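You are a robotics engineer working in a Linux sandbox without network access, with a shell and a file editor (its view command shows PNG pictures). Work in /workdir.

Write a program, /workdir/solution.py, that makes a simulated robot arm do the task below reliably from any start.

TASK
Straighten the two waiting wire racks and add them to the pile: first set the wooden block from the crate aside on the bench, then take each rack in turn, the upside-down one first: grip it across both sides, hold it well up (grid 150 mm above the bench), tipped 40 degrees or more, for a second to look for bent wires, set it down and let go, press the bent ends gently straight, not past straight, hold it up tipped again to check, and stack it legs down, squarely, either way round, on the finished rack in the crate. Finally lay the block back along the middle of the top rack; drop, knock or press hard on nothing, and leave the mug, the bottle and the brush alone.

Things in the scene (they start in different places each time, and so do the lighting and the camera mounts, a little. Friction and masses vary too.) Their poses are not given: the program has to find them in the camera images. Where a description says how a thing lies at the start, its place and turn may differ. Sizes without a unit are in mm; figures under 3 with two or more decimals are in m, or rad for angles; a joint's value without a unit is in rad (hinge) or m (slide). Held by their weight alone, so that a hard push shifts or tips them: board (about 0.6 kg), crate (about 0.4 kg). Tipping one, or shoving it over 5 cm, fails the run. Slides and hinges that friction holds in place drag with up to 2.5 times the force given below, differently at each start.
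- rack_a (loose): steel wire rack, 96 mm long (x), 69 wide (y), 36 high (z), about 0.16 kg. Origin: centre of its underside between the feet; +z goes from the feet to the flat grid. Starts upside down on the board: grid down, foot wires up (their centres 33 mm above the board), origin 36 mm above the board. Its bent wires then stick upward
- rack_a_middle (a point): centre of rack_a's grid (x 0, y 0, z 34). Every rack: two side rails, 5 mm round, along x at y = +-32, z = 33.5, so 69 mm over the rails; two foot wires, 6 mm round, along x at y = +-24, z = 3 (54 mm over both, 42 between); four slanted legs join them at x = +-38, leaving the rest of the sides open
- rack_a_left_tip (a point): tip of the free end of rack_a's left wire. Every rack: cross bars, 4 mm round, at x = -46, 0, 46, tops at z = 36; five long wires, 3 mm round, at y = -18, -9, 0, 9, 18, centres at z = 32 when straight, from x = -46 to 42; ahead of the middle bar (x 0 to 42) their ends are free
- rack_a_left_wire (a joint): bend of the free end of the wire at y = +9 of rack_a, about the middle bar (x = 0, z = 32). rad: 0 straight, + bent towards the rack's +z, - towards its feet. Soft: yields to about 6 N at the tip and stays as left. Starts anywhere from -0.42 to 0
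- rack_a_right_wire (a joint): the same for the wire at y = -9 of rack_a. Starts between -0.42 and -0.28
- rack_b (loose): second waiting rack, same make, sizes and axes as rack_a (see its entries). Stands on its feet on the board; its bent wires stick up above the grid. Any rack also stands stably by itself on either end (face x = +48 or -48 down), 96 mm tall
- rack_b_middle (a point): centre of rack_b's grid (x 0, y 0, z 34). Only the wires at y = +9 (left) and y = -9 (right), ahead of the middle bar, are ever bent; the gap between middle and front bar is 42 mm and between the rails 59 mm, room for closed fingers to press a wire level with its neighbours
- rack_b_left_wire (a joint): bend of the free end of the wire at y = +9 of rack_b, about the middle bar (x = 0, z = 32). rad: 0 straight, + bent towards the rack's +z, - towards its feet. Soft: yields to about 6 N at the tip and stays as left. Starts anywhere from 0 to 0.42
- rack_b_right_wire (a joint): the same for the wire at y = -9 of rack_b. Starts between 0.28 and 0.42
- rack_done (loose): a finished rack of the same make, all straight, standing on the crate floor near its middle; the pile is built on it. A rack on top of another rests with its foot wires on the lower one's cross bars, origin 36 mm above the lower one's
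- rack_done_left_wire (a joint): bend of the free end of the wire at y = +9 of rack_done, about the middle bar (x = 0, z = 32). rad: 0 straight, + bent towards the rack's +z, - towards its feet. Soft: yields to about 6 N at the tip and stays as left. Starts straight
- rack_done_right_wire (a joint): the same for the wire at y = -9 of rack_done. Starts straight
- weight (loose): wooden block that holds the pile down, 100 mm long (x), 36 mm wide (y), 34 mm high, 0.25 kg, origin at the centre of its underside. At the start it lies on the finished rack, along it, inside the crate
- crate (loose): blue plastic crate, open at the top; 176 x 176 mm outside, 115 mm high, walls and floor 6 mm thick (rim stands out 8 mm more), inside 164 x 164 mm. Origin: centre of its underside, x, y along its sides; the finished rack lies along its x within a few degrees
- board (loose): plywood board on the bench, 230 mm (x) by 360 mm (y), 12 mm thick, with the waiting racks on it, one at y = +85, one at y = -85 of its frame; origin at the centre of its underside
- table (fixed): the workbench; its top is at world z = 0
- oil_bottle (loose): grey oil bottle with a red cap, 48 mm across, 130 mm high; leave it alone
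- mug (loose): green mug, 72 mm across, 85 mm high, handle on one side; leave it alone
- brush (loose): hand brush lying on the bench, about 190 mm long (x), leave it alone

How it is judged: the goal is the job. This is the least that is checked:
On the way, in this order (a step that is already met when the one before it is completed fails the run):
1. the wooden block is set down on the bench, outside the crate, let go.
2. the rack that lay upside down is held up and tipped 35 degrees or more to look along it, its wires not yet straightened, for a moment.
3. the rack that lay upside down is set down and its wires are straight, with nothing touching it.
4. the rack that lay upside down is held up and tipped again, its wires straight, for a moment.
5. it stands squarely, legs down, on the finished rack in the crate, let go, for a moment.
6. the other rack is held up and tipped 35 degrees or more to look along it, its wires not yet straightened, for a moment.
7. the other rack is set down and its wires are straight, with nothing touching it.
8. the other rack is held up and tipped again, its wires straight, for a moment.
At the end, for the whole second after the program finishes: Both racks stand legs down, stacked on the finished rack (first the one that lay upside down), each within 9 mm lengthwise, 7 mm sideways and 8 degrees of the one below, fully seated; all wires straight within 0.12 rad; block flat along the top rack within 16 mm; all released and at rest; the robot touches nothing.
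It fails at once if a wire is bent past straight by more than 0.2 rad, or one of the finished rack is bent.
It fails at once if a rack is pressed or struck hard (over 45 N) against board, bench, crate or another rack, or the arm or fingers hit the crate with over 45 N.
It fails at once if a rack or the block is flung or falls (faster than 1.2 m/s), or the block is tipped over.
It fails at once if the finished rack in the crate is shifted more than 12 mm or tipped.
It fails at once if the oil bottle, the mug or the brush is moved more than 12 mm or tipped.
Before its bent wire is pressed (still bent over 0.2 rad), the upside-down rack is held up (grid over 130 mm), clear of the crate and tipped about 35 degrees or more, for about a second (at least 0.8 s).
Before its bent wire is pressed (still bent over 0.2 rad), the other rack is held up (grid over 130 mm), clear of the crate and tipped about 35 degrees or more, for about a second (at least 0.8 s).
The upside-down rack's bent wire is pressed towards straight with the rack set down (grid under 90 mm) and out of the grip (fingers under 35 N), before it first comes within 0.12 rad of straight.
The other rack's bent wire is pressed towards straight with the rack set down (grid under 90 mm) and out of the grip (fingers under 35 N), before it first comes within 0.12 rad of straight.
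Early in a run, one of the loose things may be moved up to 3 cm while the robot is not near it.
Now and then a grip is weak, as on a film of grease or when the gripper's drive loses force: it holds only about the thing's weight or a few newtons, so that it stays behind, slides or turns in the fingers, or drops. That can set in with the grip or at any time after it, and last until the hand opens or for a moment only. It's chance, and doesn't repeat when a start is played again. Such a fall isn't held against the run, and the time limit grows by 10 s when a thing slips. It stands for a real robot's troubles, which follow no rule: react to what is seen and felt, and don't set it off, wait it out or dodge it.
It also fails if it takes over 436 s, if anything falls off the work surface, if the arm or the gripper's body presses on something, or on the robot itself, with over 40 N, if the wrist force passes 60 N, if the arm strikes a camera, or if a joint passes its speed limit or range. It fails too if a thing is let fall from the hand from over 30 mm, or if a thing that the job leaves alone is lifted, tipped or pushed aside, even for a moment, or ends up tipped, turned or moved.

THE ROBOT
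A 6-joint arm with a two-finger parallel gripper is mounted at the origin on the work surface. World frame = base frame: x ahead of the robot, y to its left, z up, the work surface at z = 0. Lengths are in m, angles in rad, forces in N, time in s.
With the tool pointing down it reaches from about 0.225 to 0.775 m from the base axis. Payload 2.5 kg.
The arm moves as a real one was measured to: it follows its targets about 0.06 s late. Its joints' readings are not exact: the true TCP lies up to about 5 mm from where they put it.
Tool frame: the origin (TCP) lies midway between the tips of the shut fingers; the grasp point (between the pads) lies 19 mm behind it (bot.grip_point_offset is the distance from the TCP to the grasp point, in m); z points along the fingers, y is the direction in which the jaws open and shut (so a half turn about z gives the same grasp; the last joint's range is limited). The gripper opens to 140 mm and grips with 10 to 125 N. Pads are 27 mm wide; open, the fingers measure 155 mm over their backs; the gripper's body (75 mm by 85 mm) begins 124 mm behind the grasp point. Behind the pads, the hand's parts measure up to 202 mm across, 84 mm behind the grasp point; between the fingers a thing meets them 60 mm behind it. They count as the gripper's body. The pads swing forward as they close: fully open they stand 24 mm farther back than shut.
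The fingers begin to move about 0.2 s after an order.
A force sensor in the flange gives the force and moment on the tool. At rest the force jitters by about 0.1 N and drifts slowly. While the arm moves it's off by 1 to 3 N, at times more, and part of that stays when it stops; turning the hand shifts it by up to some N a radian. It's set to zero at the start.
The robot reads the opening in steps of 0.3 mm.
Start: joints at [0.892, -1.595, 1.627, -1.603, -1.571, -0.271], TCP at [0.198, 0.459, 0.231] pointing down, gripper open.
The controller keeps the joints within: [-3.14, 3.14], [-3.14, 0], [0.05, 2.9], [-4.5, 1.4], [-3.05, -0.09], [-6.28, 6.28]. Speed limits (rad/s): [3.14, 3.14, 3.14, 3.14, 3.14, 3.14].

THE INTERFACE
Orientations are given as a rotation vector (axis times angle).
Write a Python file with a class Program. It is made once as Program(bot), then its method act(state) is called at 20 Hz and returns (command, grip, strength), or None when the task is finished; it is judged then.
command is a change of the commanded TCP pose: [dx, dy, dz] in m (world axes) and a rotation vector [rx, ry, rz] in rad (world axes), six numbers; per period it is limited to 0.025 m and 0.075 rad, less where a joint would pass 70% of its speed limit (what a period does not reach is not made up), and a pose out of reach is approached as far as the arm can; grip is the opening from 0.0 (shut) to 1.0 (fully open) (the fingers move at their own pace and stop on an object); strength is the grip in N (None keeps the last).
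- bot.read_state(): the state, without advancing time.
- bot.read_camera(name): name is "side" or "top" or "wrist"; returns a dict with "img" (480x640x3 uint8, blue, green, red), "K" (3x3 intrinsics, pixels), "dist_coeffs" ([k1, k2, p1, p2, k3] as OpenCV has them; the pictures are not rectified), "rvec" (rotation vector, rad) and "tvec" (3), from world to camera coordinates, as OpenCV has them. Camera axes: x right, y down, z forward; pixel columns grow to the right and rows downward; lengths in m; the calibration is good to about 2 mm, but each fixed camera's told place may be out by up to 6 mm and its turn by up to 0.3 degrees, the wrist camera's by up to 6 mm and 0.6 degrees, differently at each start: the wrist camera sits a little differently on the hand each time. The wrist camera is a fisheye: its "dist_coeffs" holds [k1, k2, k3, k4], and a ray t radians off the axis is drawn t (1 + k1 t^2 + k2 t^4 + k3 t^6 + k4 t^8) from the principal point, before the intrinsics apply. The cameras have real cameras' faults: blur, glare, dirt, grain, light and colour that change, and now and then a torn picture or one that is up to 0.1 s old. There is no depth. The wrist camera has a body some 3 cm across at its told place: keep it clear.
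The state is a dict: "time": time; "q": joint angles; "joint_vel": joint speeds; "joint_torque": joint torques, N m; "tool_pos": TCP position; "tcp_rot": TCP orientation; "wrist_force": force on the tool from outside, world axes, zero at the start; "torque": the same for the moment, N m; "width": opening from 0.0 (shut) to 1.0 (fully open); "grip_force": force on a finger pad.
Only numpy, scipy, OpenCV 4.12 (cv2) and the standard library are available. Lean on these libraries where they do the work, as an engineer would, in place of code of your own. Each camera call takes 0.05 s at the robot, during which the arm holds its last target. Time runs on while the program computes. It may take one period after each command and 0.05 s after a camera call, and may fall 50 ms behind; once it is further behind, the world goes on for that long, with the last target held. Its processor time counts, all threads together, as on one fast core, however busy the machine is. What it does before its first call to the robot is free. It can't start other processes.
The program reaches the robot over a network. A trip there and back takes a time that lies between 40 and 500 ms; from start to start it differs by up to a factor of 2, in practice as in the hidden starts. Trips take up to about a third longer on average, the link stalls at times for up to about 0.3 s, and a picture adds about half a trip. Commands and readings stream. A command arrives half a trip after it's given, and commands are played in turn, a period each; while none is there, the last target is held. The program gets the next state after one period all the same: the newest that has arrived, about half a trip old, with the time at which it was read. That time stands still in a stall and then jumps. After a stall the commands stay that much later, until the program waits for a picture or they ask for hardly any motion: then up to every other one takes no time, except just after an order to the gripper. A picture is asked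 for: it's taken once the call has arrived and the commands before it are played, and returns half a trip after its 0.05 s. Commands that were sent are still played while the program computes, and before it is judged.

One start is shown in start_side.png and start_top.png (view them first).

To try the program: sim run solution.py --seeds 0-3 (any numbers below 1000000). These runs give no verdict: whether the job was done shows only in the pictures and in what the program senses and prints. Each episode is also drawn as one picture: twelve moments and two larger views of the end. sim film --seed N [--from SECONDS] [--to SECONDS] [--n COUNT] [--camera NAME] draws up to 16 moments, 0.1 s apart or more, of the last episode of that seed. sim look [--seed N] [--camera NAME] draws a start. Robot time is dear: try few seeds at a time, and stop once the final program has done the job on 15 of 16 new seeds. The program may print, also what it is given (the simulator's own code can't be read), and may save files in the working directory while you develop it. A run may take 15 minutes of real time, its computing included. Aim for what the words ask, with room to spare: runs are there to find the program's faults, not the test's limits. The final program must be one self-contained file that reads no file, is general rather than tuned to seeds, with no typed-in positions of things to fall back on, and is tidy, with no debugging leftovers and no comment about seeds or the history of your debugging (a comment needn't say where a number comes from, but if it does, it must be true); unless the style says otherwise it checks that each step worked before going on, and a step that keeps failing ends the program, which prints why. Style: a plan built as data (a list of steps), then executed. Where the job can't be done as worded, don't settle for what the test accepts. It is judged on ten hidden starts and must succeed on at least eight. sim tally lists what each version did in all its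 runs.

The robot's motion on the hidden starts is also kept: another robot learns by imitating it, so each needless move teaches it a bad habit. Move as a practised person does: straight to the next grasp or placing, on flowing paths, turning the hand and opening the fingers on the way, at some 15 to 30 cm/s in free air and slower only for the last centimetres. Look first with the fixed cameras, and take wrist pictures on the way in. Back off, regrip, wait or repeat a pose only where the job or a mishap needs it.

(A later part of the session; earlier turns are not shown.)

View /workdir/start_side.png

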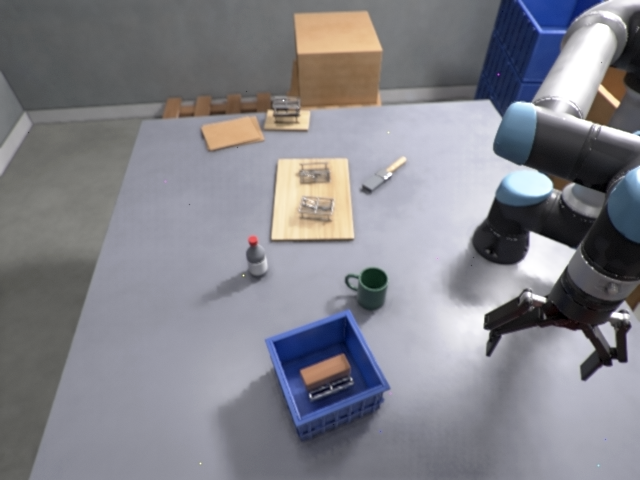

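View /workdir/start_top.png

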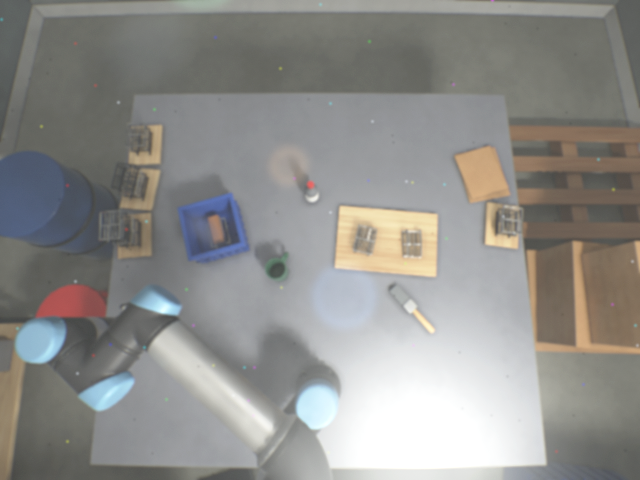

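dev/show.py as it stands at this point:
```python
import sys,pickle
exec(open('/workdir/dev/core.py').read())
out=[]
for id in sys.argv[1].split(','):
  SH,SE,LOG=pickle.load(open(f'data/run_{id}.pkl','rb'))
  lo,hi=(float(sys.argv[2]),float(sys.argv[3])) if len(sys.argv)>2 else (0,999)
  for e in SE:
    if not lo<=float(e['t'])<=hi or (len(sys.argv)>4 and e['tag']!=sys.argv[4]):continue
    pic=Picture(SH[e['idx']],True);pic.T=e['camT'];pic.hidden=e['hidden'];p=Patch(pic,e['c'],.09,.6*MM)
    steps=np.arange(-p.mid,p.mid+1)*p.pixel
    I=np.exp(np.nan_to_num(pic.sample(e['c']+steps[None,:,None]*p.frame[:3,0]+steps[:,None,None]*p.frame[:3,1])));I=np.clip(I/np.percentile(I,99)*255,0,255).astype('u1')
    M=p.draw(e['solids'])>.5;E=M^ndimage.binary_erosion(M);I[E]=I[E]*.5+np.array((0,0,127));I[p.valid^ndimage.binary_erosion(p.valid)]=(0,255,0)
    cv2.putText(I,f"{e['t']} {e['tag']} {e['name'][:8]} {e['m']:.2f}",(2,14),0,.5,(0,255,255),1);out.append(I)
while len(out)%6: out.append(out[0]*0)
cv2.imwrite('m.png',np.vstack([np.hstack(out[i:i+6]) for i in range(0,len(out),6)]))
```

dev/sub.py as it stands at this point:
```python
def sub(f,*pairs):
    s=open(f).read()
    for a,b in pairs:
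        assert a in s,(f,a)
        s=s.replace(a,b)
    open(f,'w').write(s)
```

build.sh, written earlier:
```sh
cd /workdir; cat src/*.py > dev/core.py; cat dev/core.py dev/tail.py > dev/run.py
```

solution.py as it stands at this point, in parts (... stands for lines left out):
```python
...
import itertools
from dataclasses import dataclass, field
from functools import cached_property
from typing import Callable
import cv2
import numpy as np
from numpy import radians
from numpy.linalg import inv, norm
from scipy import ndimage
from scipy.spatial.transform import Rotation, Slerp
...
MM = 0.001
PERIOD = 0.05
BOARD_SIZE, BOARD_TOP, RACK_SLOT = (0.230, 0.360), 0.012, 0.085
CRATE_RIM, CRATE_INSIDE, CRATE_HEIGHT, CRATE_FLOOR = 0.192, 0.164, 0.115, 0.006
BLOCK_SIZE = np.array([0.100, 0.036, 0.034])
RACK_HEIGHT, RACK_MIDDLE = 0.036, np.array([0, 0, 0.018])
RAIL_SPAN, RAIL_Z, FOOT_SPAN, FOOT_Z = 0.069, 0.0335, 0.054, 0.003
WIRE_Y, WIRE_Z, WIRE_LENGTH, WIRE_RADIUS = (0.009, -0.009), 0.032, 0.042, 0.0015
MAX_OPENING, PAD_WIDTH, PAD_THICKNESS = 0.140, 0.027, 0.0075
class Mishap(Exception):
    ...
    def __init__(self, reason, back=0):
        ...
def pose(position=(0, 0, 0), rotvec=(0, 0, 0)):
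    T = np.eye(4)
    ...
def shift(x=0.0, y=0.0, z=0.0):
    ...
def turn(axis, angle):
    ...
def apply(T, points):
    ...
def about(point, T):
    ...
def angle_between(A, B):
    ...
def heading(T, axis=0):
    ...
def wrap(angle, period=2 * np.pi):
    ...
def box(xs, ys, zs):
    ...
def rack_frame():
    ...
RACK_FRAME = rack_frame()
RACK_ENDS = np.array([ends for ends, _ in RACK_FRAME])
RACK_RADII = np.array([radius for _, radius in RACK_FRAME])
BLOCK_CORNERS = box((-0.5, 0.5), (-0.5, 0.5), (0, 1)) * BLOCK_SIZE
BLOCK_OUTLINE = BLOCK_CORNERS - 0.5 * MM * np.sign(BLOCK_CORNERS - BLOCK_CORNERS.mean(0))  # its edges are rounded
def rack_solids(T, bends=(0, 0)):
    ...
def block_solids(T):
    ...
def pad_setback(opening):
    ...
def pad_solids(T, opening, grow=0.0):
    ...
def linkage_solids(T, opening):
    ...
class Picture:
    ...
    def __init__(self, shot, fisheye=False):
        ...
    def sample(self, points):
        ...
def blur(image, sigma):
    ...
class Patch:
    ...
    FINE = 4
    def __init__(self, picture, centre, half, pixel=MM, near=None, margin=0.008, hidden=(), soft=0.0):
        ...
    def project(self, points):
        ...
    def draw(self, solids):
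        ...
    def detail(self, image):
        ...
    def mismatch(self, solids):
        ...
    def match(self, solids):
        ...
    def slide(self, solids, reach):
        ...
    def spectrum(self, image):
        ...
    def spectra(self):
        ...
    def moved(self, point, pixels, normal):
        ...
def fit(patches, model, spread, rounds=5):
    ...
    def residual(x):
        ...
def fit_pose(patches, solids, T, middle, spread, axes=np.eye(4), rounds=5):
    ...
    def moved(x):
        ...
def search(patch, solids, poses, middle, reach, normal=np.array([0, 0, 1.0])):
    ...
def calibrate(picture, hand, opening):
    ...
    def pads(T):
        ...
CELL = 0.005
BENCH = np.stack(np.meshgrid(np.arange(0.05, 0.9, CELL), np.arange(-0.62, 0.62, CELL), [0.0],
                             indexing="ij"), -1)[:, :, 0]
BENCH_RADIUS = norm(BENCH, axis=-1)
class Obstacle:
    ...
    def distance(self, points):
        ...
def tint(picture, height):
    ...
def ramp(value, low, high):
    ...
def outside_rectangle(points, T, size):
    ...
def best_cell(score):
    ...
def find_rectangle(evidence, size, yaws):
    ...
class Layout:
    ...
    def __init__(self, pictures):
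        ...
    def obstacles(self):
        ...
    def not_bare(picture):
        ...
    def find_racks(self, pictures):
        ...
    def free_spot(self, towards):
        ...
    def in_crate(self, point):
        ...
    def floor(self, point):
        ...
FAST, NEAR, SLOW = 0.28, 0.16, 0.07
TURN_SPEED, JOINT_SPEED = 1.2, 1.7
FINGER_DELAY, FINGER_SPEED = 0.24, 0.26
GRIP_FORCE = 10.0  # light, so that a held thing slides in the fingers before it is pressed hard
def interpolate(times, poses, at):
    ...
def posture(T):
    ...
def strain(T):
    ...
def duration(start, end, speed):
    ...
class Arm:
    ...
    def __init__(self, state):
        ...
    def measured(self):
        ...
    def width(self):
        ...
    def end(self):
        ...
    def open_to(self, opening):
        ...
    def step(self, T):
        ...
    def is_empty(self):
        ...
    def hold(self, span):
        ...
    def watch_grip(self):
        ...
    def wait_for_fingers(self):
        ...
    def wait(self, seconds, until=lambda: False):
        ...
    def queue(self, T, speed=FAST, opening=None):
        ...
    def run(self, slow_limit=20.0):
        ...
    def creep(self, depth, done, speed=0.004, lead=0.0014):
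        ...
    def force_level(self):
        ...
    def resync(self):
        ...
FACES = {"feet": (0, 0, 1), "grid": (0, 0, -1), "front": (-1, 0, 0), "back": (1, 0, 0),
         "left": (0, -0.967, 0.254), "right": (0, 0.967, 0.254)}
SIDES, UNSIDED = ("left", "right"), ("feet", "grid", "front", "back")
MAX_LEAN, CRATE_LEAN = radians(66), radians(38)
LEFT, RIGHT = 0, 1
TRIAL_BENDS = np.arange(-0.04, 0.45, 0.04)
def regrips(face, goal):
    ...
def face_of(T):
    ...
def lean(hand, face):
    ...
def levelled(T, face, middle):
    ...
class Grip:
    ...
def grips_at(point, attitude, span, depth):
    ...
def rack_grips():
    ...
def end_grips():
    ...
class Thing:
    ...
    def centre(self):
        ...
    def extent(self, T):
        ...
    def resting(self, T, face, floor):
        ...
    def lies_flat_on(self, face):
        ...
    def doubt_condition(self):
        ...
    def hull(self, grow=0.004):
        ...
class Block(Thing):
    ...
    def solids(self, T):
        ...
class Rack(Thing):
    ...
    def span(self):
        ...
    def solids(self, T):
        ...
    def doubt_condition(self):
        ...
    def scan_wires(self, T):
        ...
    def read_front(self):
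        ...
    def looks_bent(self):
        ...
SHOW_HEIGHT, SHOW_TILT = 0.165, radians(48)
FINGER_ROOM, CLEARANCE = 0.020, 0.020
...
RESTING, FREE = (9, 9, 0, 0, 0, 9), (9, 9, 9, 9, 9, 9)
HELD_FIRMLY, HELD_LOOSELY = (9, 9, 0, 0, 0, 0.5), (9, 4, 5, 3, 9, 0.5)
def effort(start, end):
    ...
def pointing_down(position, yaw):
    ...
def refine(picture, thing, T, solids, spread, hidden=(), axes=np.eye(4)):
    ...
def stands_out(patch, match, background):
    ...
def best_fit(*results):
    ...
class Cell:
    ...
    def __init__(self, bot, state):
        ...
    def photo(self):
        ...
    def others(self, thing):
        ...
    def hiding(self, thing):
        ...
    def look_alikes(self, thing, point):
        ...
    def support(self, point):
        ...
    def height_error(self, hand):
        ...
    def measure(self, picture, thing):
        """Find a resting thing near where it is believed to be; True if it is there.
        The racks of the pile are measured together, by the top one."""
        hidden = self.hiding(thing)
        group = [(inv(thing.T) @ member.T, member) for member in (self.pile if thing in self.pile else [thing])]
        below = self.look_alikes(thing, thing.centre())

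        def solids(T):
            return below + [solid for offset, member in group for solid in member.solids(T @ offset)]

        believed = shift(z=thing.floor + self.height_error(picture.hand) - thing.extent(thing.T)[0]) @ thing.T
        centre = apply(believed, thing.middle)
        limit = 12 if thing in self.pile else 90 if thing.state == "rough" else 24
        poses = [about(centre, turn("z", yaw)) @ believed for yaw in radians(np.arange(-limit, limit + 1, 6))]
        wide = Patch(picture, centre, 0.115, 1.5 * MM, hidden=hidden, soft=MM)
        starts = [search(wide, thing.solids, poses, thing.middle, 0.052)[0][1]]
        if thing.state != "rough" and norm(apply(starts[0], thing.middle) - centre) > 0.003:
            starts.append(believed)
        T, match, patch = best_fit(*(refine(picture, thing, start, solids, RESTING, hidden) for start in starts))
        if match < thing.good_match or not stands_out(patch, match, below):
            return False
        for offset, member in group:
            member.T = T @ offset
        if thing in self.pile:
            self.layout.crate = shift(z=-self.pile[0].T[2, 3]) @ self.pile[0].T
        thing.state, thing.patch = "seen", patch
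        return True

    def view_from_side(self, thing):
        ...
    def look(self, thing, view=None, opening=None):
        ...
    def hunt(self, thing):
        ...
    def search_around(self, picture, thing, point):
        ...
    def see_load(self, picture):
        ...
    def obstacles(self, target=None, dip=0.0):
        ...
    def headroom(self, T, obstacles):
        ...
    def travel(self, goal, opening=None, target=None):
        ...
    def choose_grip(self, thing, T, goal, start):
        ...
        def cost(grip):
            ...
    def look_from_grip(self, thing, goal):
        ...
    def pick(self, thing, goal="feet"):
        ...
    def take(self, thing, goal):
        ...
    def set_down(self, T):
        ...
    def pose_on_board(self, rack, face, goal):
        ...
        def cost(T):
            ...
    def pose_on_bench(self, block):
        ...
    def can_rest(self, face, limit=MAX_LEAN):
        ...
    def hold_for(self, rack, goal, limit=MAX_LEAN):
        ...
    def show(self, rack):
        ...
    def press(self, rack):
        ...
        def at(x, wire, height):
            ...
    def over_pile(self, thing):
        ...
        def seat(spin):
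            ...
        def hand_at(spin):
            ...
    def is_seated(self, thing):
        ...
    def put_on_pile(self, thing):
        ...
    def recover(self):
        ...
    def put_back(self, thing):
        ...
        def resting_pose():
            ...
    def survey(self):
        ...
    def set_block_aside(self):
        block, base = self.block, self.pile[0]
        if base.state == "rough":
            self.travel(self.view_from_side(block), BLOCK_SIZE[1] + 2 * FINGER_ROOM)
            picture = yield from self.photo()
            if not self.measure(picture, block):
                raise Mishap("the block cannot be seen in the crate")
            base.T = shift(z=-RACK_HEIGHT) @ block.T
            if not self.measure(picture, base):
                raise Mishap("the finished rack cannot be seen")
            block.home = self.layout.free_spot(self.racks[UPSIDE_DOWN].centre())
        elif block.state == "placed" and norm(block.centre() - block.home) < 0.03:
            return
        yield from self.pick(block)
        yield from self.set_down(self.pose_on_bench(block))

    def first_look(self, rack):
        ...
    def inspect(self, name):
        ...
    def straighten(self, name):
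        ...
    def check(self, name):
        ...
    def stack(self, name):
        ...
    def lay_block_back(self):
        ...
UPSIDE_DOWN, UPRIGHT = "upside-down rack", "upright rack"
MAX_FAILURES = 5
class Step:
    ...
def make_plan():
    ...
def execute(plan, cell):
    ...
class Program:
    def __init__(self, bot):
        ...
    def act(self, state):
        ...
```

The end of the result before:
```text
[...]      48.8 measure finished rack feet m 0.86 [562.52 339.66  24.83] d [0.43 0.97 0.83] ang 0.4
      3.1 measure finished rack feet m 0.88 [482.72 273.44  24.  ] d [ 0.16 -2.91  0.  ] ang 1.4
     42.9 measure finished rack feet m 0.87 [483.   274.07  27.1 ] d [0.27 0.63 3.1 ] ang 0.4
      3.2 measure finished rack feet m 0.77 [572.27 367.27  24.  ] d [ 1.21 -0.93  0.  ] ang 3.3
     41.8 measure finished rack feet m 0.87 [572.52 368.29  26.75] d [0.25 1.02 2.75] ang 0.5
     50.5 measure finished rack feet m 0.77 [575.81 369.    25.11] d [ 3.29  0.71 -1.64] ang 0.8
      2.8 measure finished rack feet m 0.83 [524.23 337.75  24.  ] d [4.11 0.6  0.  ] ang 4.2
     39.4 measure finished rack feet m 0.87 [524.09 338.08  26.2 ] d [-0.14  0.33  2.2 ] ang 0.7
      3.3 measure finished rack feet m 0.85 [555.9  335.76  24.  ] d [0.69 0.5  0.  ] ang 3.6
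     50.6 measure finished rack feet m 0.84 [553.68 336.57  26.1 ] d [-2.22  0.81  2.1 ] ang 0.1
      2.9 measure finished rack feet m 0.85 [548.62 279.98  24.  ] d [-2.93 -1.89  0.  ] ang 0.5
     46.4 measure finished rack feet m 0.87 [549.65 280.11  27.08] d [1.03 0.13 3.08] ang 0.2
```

```bash
cd /workdir && (cat dev/run.py; cat <<'E'
_mp=make_plan
def make_plan(): return _mp()[:2]
E
) > dev/short.py; sim run dev/short.py --seeds 203 > l.txt 2>&1; cat l.txt; ID=$(grep -o 'id [0-9]*' l.txt | cut -d' ' -f2); python3 dev/show.py $ID
```

View /workdir/m.png

```text
seed 203: ran (12.67 s, 0.52 s of it while the program computed)
  peaks (forces smoothed over 0.04 s; joint_speed as a share of its limit): {'wrist_N': 16.8, 'joint_speed': 0.21}
  printed:
    id 22812577908
      0.0 calibrated [ 0.75 -0.39 -3.21] 0.82136
      0.0 s  done: survey the bench
      3.5 measure block feet m 0.74 [606.27 343.91  59.  ] d [ 6.27 -6.09  0.  ] ang 6.4
      3.5 measure finished rack feet m 0.08 [609.73 395.68  24.  ] d [ 3.47 51.77  0.  ] ang 4.0
      4.1 s  mishap in 'set the block aside': the finished rack cannot be seen
      5.0 measure block feet m 0.80 [606.04 344.78  59.  ] d [-0.23  0.87  0.  ] ang 0.2
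      5.0 measure finished rack feet m 0.83 [603.53 342.76  24.  ] d [-2.51 -2.02  0.  ] ang 3.0
     10.7 touch block -0.1 False True
     11.1 s  done: set the block aside
seed 203 drawn, picture: /workdir/pics/film_78_203.png
1 run
```

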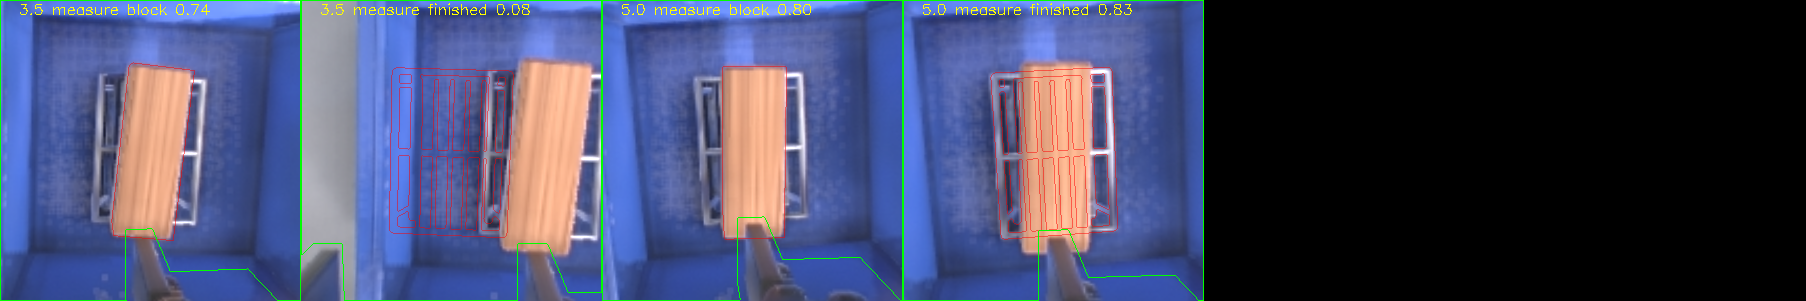

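```bash
cd /workdir && python3 - <<'E'
import sys; sys.path.insert(0,'dev')
from sub import sub
sub('src/f_cell.py',
('''        if thing.state != "rough" and norm(apply(starts[0], thing.middle) - centre) > 0.003:
            starts.append(believed)
''','''        distance = norm(apply(starts[0], thing.middle) - centre)
        if thing.state != "rough" and distance > 0.003:
            starts.append(believed if distance < 0.015 else search(wide, thing.solids, poses, thing.middle, 0.01)[0][1])
'''),
('        if base.state == "rough":\n','        if block.home is None:\n'),
('            base.T = shift(z=-RACK_HEIGHT) @ block.T\n','            base.T, base.state = shift(z=-RACK_HEIGHT) @ block.T, "placed"\n'))
E
sh dev/build.sh; awk 'length>120' solution.py | wc -l
(cat dev/run.py; cat <<'E'
_mp=make_plan
def make_plan(): return _mp()[:2]
E
) > dev/short.py; sim run dev/short.py --seeds 203 2>&1 | head -12;  sim run solution.py --seeds 204-207 > fin2.txt 2>&1; cat fin2.txt
```

```text
0
seed 203: ran (11.24 s, 0.38 s of it while the program computed)
  peaks (forces smoothed over 0.04 s; joint_speed as a share of its limit): {'wrist_N': 15.87, 'joint_speed': 0.21}
  printed:
    id 22817133349
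      0.0 calibrated [ 0.75 -0.39 -3.21] 0.82136
      0.0 s  done: survey the bench
      3.4 measure block feet m 0.74 [606.28 343.9   59.  ] d [ 6.28 -6.1   0.  ] ang 6.4
      3.4 measure finished rack feet m 0.74 [603.4  342.53  24.  ] d [-2.88 -1.37  0.  ] ang 3.1
      9.2 touch block -0.11 False True
      9.6 s  done: set the block aside
seed 203 drawn, picture: /workdir/pics/film_79_203.png
1 run
seed 204: ran (83.0 s, 1.22 s of it while the program computed)
  peaks (forces smoothed over 0.04 s; joint_speed as a share of its limit): {'wrist_N': 19.41, 'joint_speed': 0.52}
  printed:
      0.0 s  done: survey the bench
      8.6 s  done: set the block aside
     15.5 s  done: inspect the upside-down rack
    the wire yielded to 8 N and came level +1.3 mm from the expected height
     26.5 s  done: straighten the upside-down rack
     30.4 s  done: check the upside-down rack
    the upside-down rack lies 4.7 mm lengthwise, 0.6 mm sideways and 0.5 degrees off its seat
     45.6 s  done: stack the upside-down rack
     52.5 s  done: inspect the upright rack
    the wire yielded to 6 N and came level -0.3 mm from the expected height
     62.8 s  done: straighten the upright rack
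     66.7 s  done: check the upright rack
    the upright rack lies 1.3 mm lengthwise, 0.5 mm sideways and 0.3 degrees off its seat
     73.0 s  done: stack the upright rack
    the block lies 0.3 mm lengthwise, 0.4 mm sideways and 0.1 degrees off its seat
     81.6 s  done: lay the block back
seed 205: ran (95.21 s, 1.63 s of it while the program computed)
  peaks (forces smoothed over 0.04 s; joint_speed as a share of its limit): {'wrist_N': 27.38, 'joint_speed': 0.52}
  printed:
      0.0 s  done: survey the bench
      9.8 s  done: set the block aside
     17.0 s  done: inspect the upside-down rack
    the wire yielded to 14 N and came level +1.2 mm from the expected height
     28.8 s  done: straighten the upside-down rack
     30.8 s  mishap in 'check the upside-down rack': the grip has given way
    while putting the upside-down rack back: it has slipped out of the fingers
     36.5 s  done: check the upside-down rack
    the upside-down rack has slipped in the fingers
    the upside-down rack lies 2.0 mm lengthwise, 0.5 mm sideways and 0.1 degrees off its seat
     54.7 s  done: stack the upside-down rack
     62.0 s  done: inspect the upright rack
    the wire yielded to 8 N and came level -0.4 mm from the expected height
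     73.2 s  done: straighten the upright rack
     77.4 s  done: check the upright rack
    the upright rack lies 1.5 mm lengthwise, 0.1 mm sideways and 0.2 degrees off its seat
     84.2 s  done: stack the upright rack
    the block lies 0.4 mm lengthwise, 0.3 mm sideways and 0.4 degrees off its seat
     93.8 s  done: lay the block back
seed 206: ran (99.79 s, 1.32 s of it while the program computed)
  peaks (forces smoothed over 0.04 s; joint_speed as a share of its limit): {'wrist_N': 22.45, 'joint_speed': 0.51}
  printed:
      0.0 s  done: survey the bench
     10.0 s  done: set the block aside
    the upside-down rack has slipped in the fingers
     16.0 s  mishap in 'inspect the upside-down rack': the grip is not firm
     27.0 s  done: inspect the upside-down rack
    the wire yielded to 9 N and came level +1.5 mm from the expected height
     38.8 s  done: straighten the upside-down rack
     43.2 s  done: check the upside-down rack
    the upside-down rack lies 2.0 mm lengthwise, 0.3 mm sideways and 0.2 degrees off its seat
     59.3 s  done: stack the upside-down rack
     66.5 s  done: inspect the upright rack
    the wire yielded to 9 N and came level -0.4 mm from the expected height
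     77.6 s  done: straighten the upright rack
     81.8 s  done: check the upright rack
    the upright rack lies 1.0 mm lengthwise, 0.3 mm sideways and 0.0 degrees off its seat
     88.6 s  done: stack the upright rack
    the block lies 0.0 mm lengthwise, 0.2 mm sideways and 0.2 degrees off its seat
     98.3 s  done: lay the block back
seed 207: ran (93.61 s, 1.62 s of it while the program computed)
  peaks (forces smoothed over 0.04 s; joint_speed as a share of its limit): {'wrist_N': 23.99, 'joint_speed': 0.52}
  printed:
      0.0 s  done: survey the bench
      9.9 s  done: set the block aside
     17.5 s  done: inspect the upside-down rack
    the wire yielded to 12 N and came level +1.3 mm from the expected height
     29.5 s  done: straighten the upside-down rack
     33.6 s  done: check the upside-down rack
    the upside-down rack lies 2.3 mm lengthwise, 0.8 mm sideways and 0.1 degrees off its seat
     51.8 s  done: stack the upside-down rack
     59.4 s  done: inspect the upright rack
    the wire yielded to 12 N and came level -0.3 mm from the expected height
     70.8 s  done: straighten the upright rack
     75.1 s  done: check the upright rack
    the upright rack lies 1.0 mm lengthwise, 0.8 mm sideways and 0.0 degrees off its seat
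     82.5 s  done: stack the upright rack
    the block lies 0.3 mm lengthwise, 0.8 mm sideways and 0.3 degrees off its seat
     92.2 s  done: lay the block back
seed 204 drawn, picture: /workdir/pics/film_83_204.png
seed 205 drawn, picture: /workdir/pics/film_83_205.png
seed 206 drawn, picture: /workdir/pics/film_83_206.png
seed 207 drawn, picture: /workdir/pics/film_83_207.png
4 run
```

View /workdir/pics/film_83_205.png

View /workdir/pics/film_83_206.png

```bash
cd /workdir && sim run solution.py --seeds 208-211 > fin3.txt 2>&1; cat fin3.txt
```

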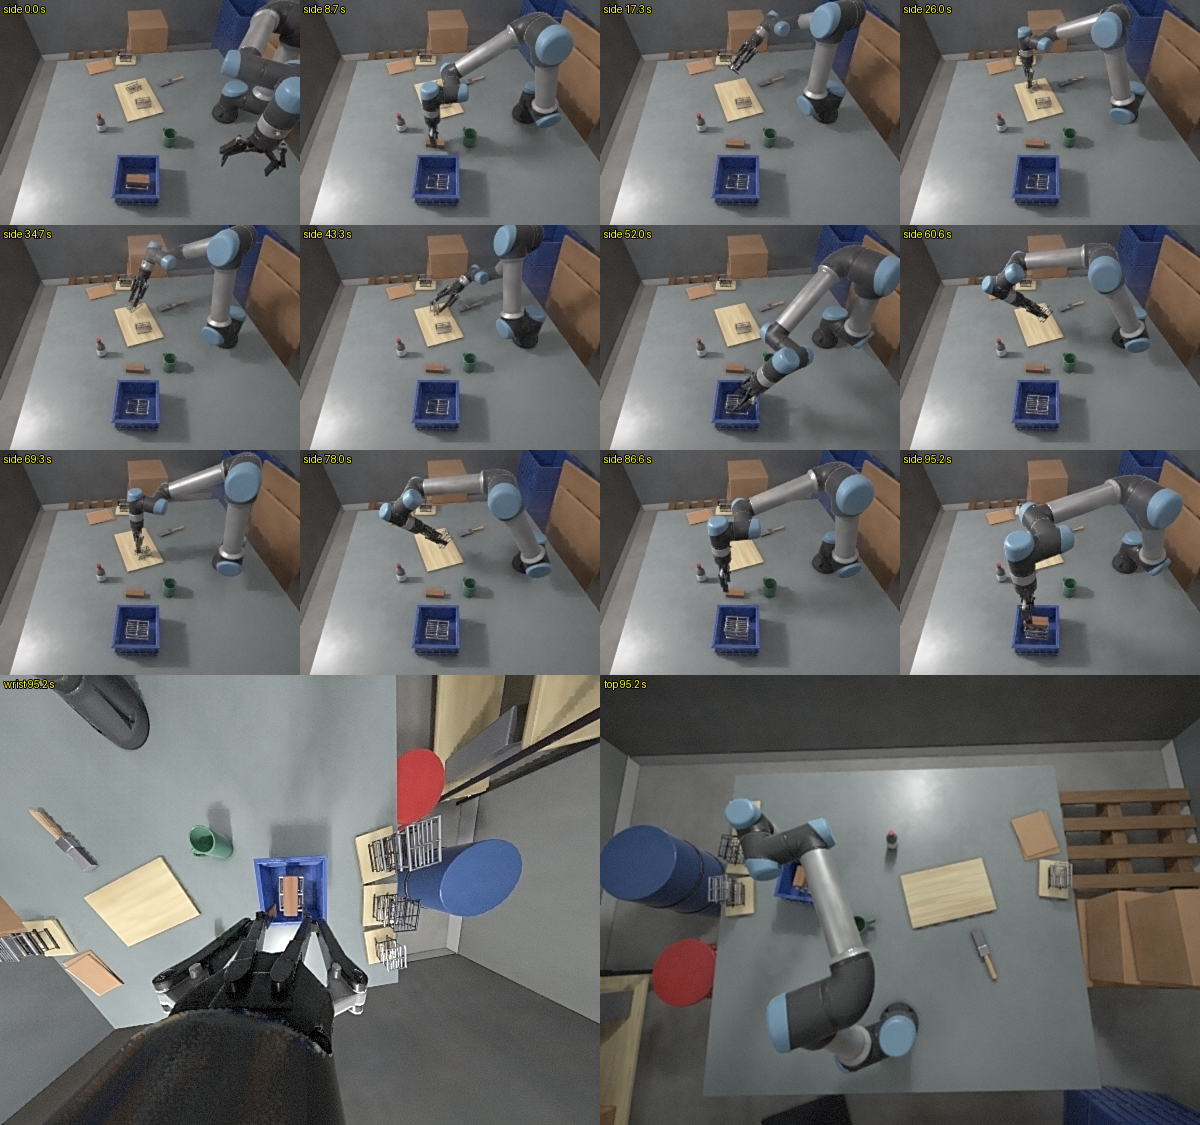

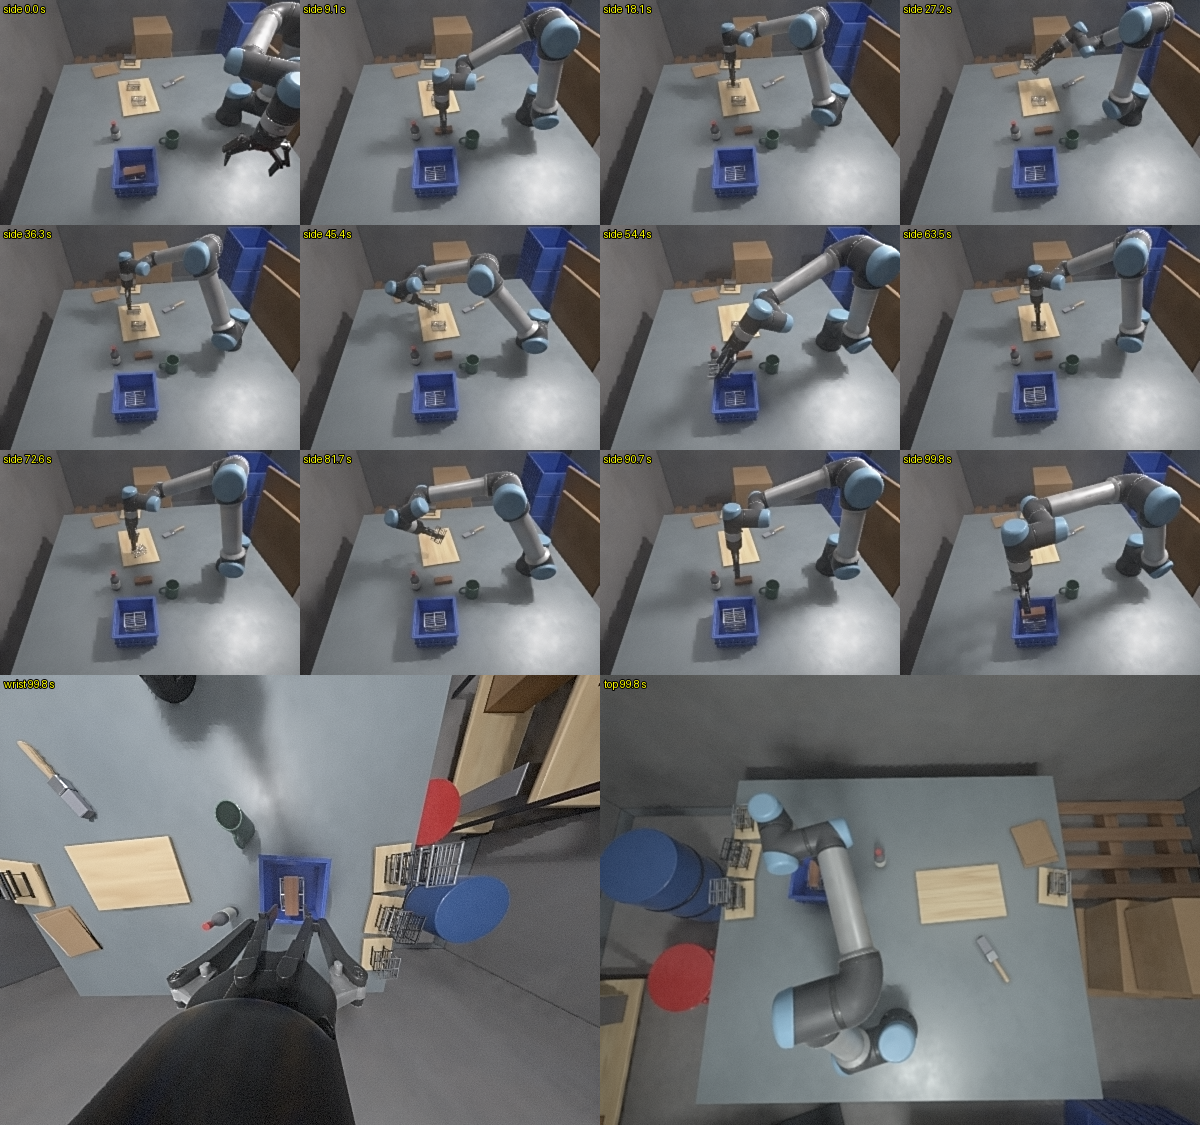

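```text
seed 208: ran (89.23 s, 1.48 s of it while the program computed)
  peaks (forces smoothed over 0.04 s; joint_speed as a share of its limit): {'wrist_N': 27.27, 'joint_speed': 0.52}
  printed:
      0.0 s  done: survey the bench
      8.9 s  done: set the block aside
     15.3 s  done: inspect the upside-down rack
    the wire yielded to 13 N and came level +1.0 mm from the expected height
     26.5 s  done: straighten the upside-down rack
     29.8 s  mishap in 'check the upside-down rack': the grip has given way
    the upside-down rack has slipped in the fingers
     43.8 s  done: check the upside-down rack
    the upside-down rack lies 3.8 mm lengthwise, 0.8 mm sideways and 0.4 degrees off its seat
     50.7 s  done: stack the upside-down rack
     58.0 s  done: inspect the upright rack
    the wire yielded to 10 N and came level +0.2 mm from the expected height
     68.5 s  done: straighten the upright rack
     72.4 s  done: check the upright rack
    the upright rack lies 1.0 mm lengthwise, 0.7 mm sideways and 0.2 degrees off its seat
     79.2 s  done: stack the upright rack
    the block lies 1.0 mm lengthwise, 0.6 mm sideways and 0.1 degrees off its seat
     87.8 s  done: lay the block back
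seed 209: ran (83.18 s, 1.18 s of it while the program computed)
  peaks (forces smoothed over 0.04 s; joint_speed as a share of its limit): {'wrist_N': 22.23, 'joint_speed': 0.51}
  printed:
      0.0 s  done: survey the bench
      8.7 s  done: set the block aside
     15.6 s  done: inspect the upside-down rack
    the wire yielded to 7 N and came level +0.9 mm from the expected height
     26.9 s  done: straighten the upside-down rack
     30.9 s  done: check the upside-down rack
    the upside-down rack lies 2.0 mm lengthwise, 0.3 mm sideways and 0.0 degrees off its seat
     45.4 s  done: stack the upside-down rack
     53.1 s  done: inspect the upright rack
    the wire yielded to 10 N and came level +0.3 mm from the expected height
     61.5 s  done: straighten the upright rack
     65.5 s  done: check the upright rack
    the upright rack lies 1.3 mm lengthwise, 0.2 mm sideways and 0.1 degrees off its seat
     72.8 s  done: stack the upright rack
    the block lies 0.1 mm lengthwise, 0.5 mm sideways and 0.1 degrees off its seat
     81.8 s  done: lay the block back
seed 210: ran (96.97 s, 1.28 s of it while the program computed)
  peaks (forces smoothed over 0.04 s; joint_speed as a share of its limit): {'wrist_N': 27.53, 'joint_speed': 0.51}
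  printed:
      0.0 s  done: survey the bench
      6.2 s  mishap in 'set the block aside': the grip has given way
     19.3 s  done: set the block aside
     25.7 s  done: inspect the upside-down rack
    the wire yielded to 12 N and came level +1.0 mm from the expected height
     37.3 s  done: straighten the upside-down rack
     41.4 s  done: check the upside-down rack
    the upside-down rack lies 0.5 mm lengthwise, 0.5 mm sideways and 0.2 degrees off its seat
     57.2 s  done: stack the upside-down rack
     64.5 s  done: inspect the upright rack
    the wire yielded to 7 N and came level +0.2 mm from the expected height
     75.0 s  done: straighten the upright rack
     79.2 s  done: check the upright rack
    the upright rack lies 0.1 mm lengthwise, 0.4 mm sideways and 0.1 degrees off its seat
     86.3 s  done: stack the upright rack
    the block lies 0.6 mm lengthwise, 0.6 mm sideways and 0.1 degrees off its seat
     95.5 s  done: lay the block back
seed 211: ran (96.61 s, 1.36 s of it while the program computed)
  peaks (forces smoothed over 0.04 s; joint_speed as a share of its limit): {'wrist_N': 21.29, 'joint_speed': 0.48}
  printed:
      0.0 s  done: survey the bench
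      9.8 s  done: set the block aside
     16.8 s  done: inspect the upside-down rack
    the wire yielded to 15 N and came level +1.4 mm from the expected height
     28.7 s  done: straighten the upside-down rack
     30.5 s  mishap in 'check the upside-down rack': the grip has given way
    while putting the upside-down rack back: it has slipped out of the fingers
     36.5 s  done: check the upside-down rack
    the upside-down rack has slipped in the fingers
    the upside-down rack lies 4.3 mm lengthwise, 0.2 mm sideways and 0.4 degrees off its seat
     54.7 s  done: stack the upside-down rack
     61.8 s  done: inspect the upright rack
    the wire yielded to 14 N and came level -0.4 mm from the expected height
     74.5 s  done: straighten the upright rack
     78.7 s  done: check the upright rack
    the upright rack lies 0.2 mm lengthwise, 0.8 mm sideways and 0.0 degrees off its seat
     85.5 s  done: stack the upright rack
    the block lies 0.2 mm lengthwise, 0.5 mm sideways and 0.0 degrees off its seat
     95.2 s  done: lay the block back
seed 208 drawn, picture: /workdir/pics/film_87_208.png
seed 209 drawn, picture: /workdir/pics/film_87_209.png
seed 210 drawn, picture: /workdir/pics/film_87_210.png
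seed 211 drawn, picture: /workdir/pics/film_87_211.png
4 run
```

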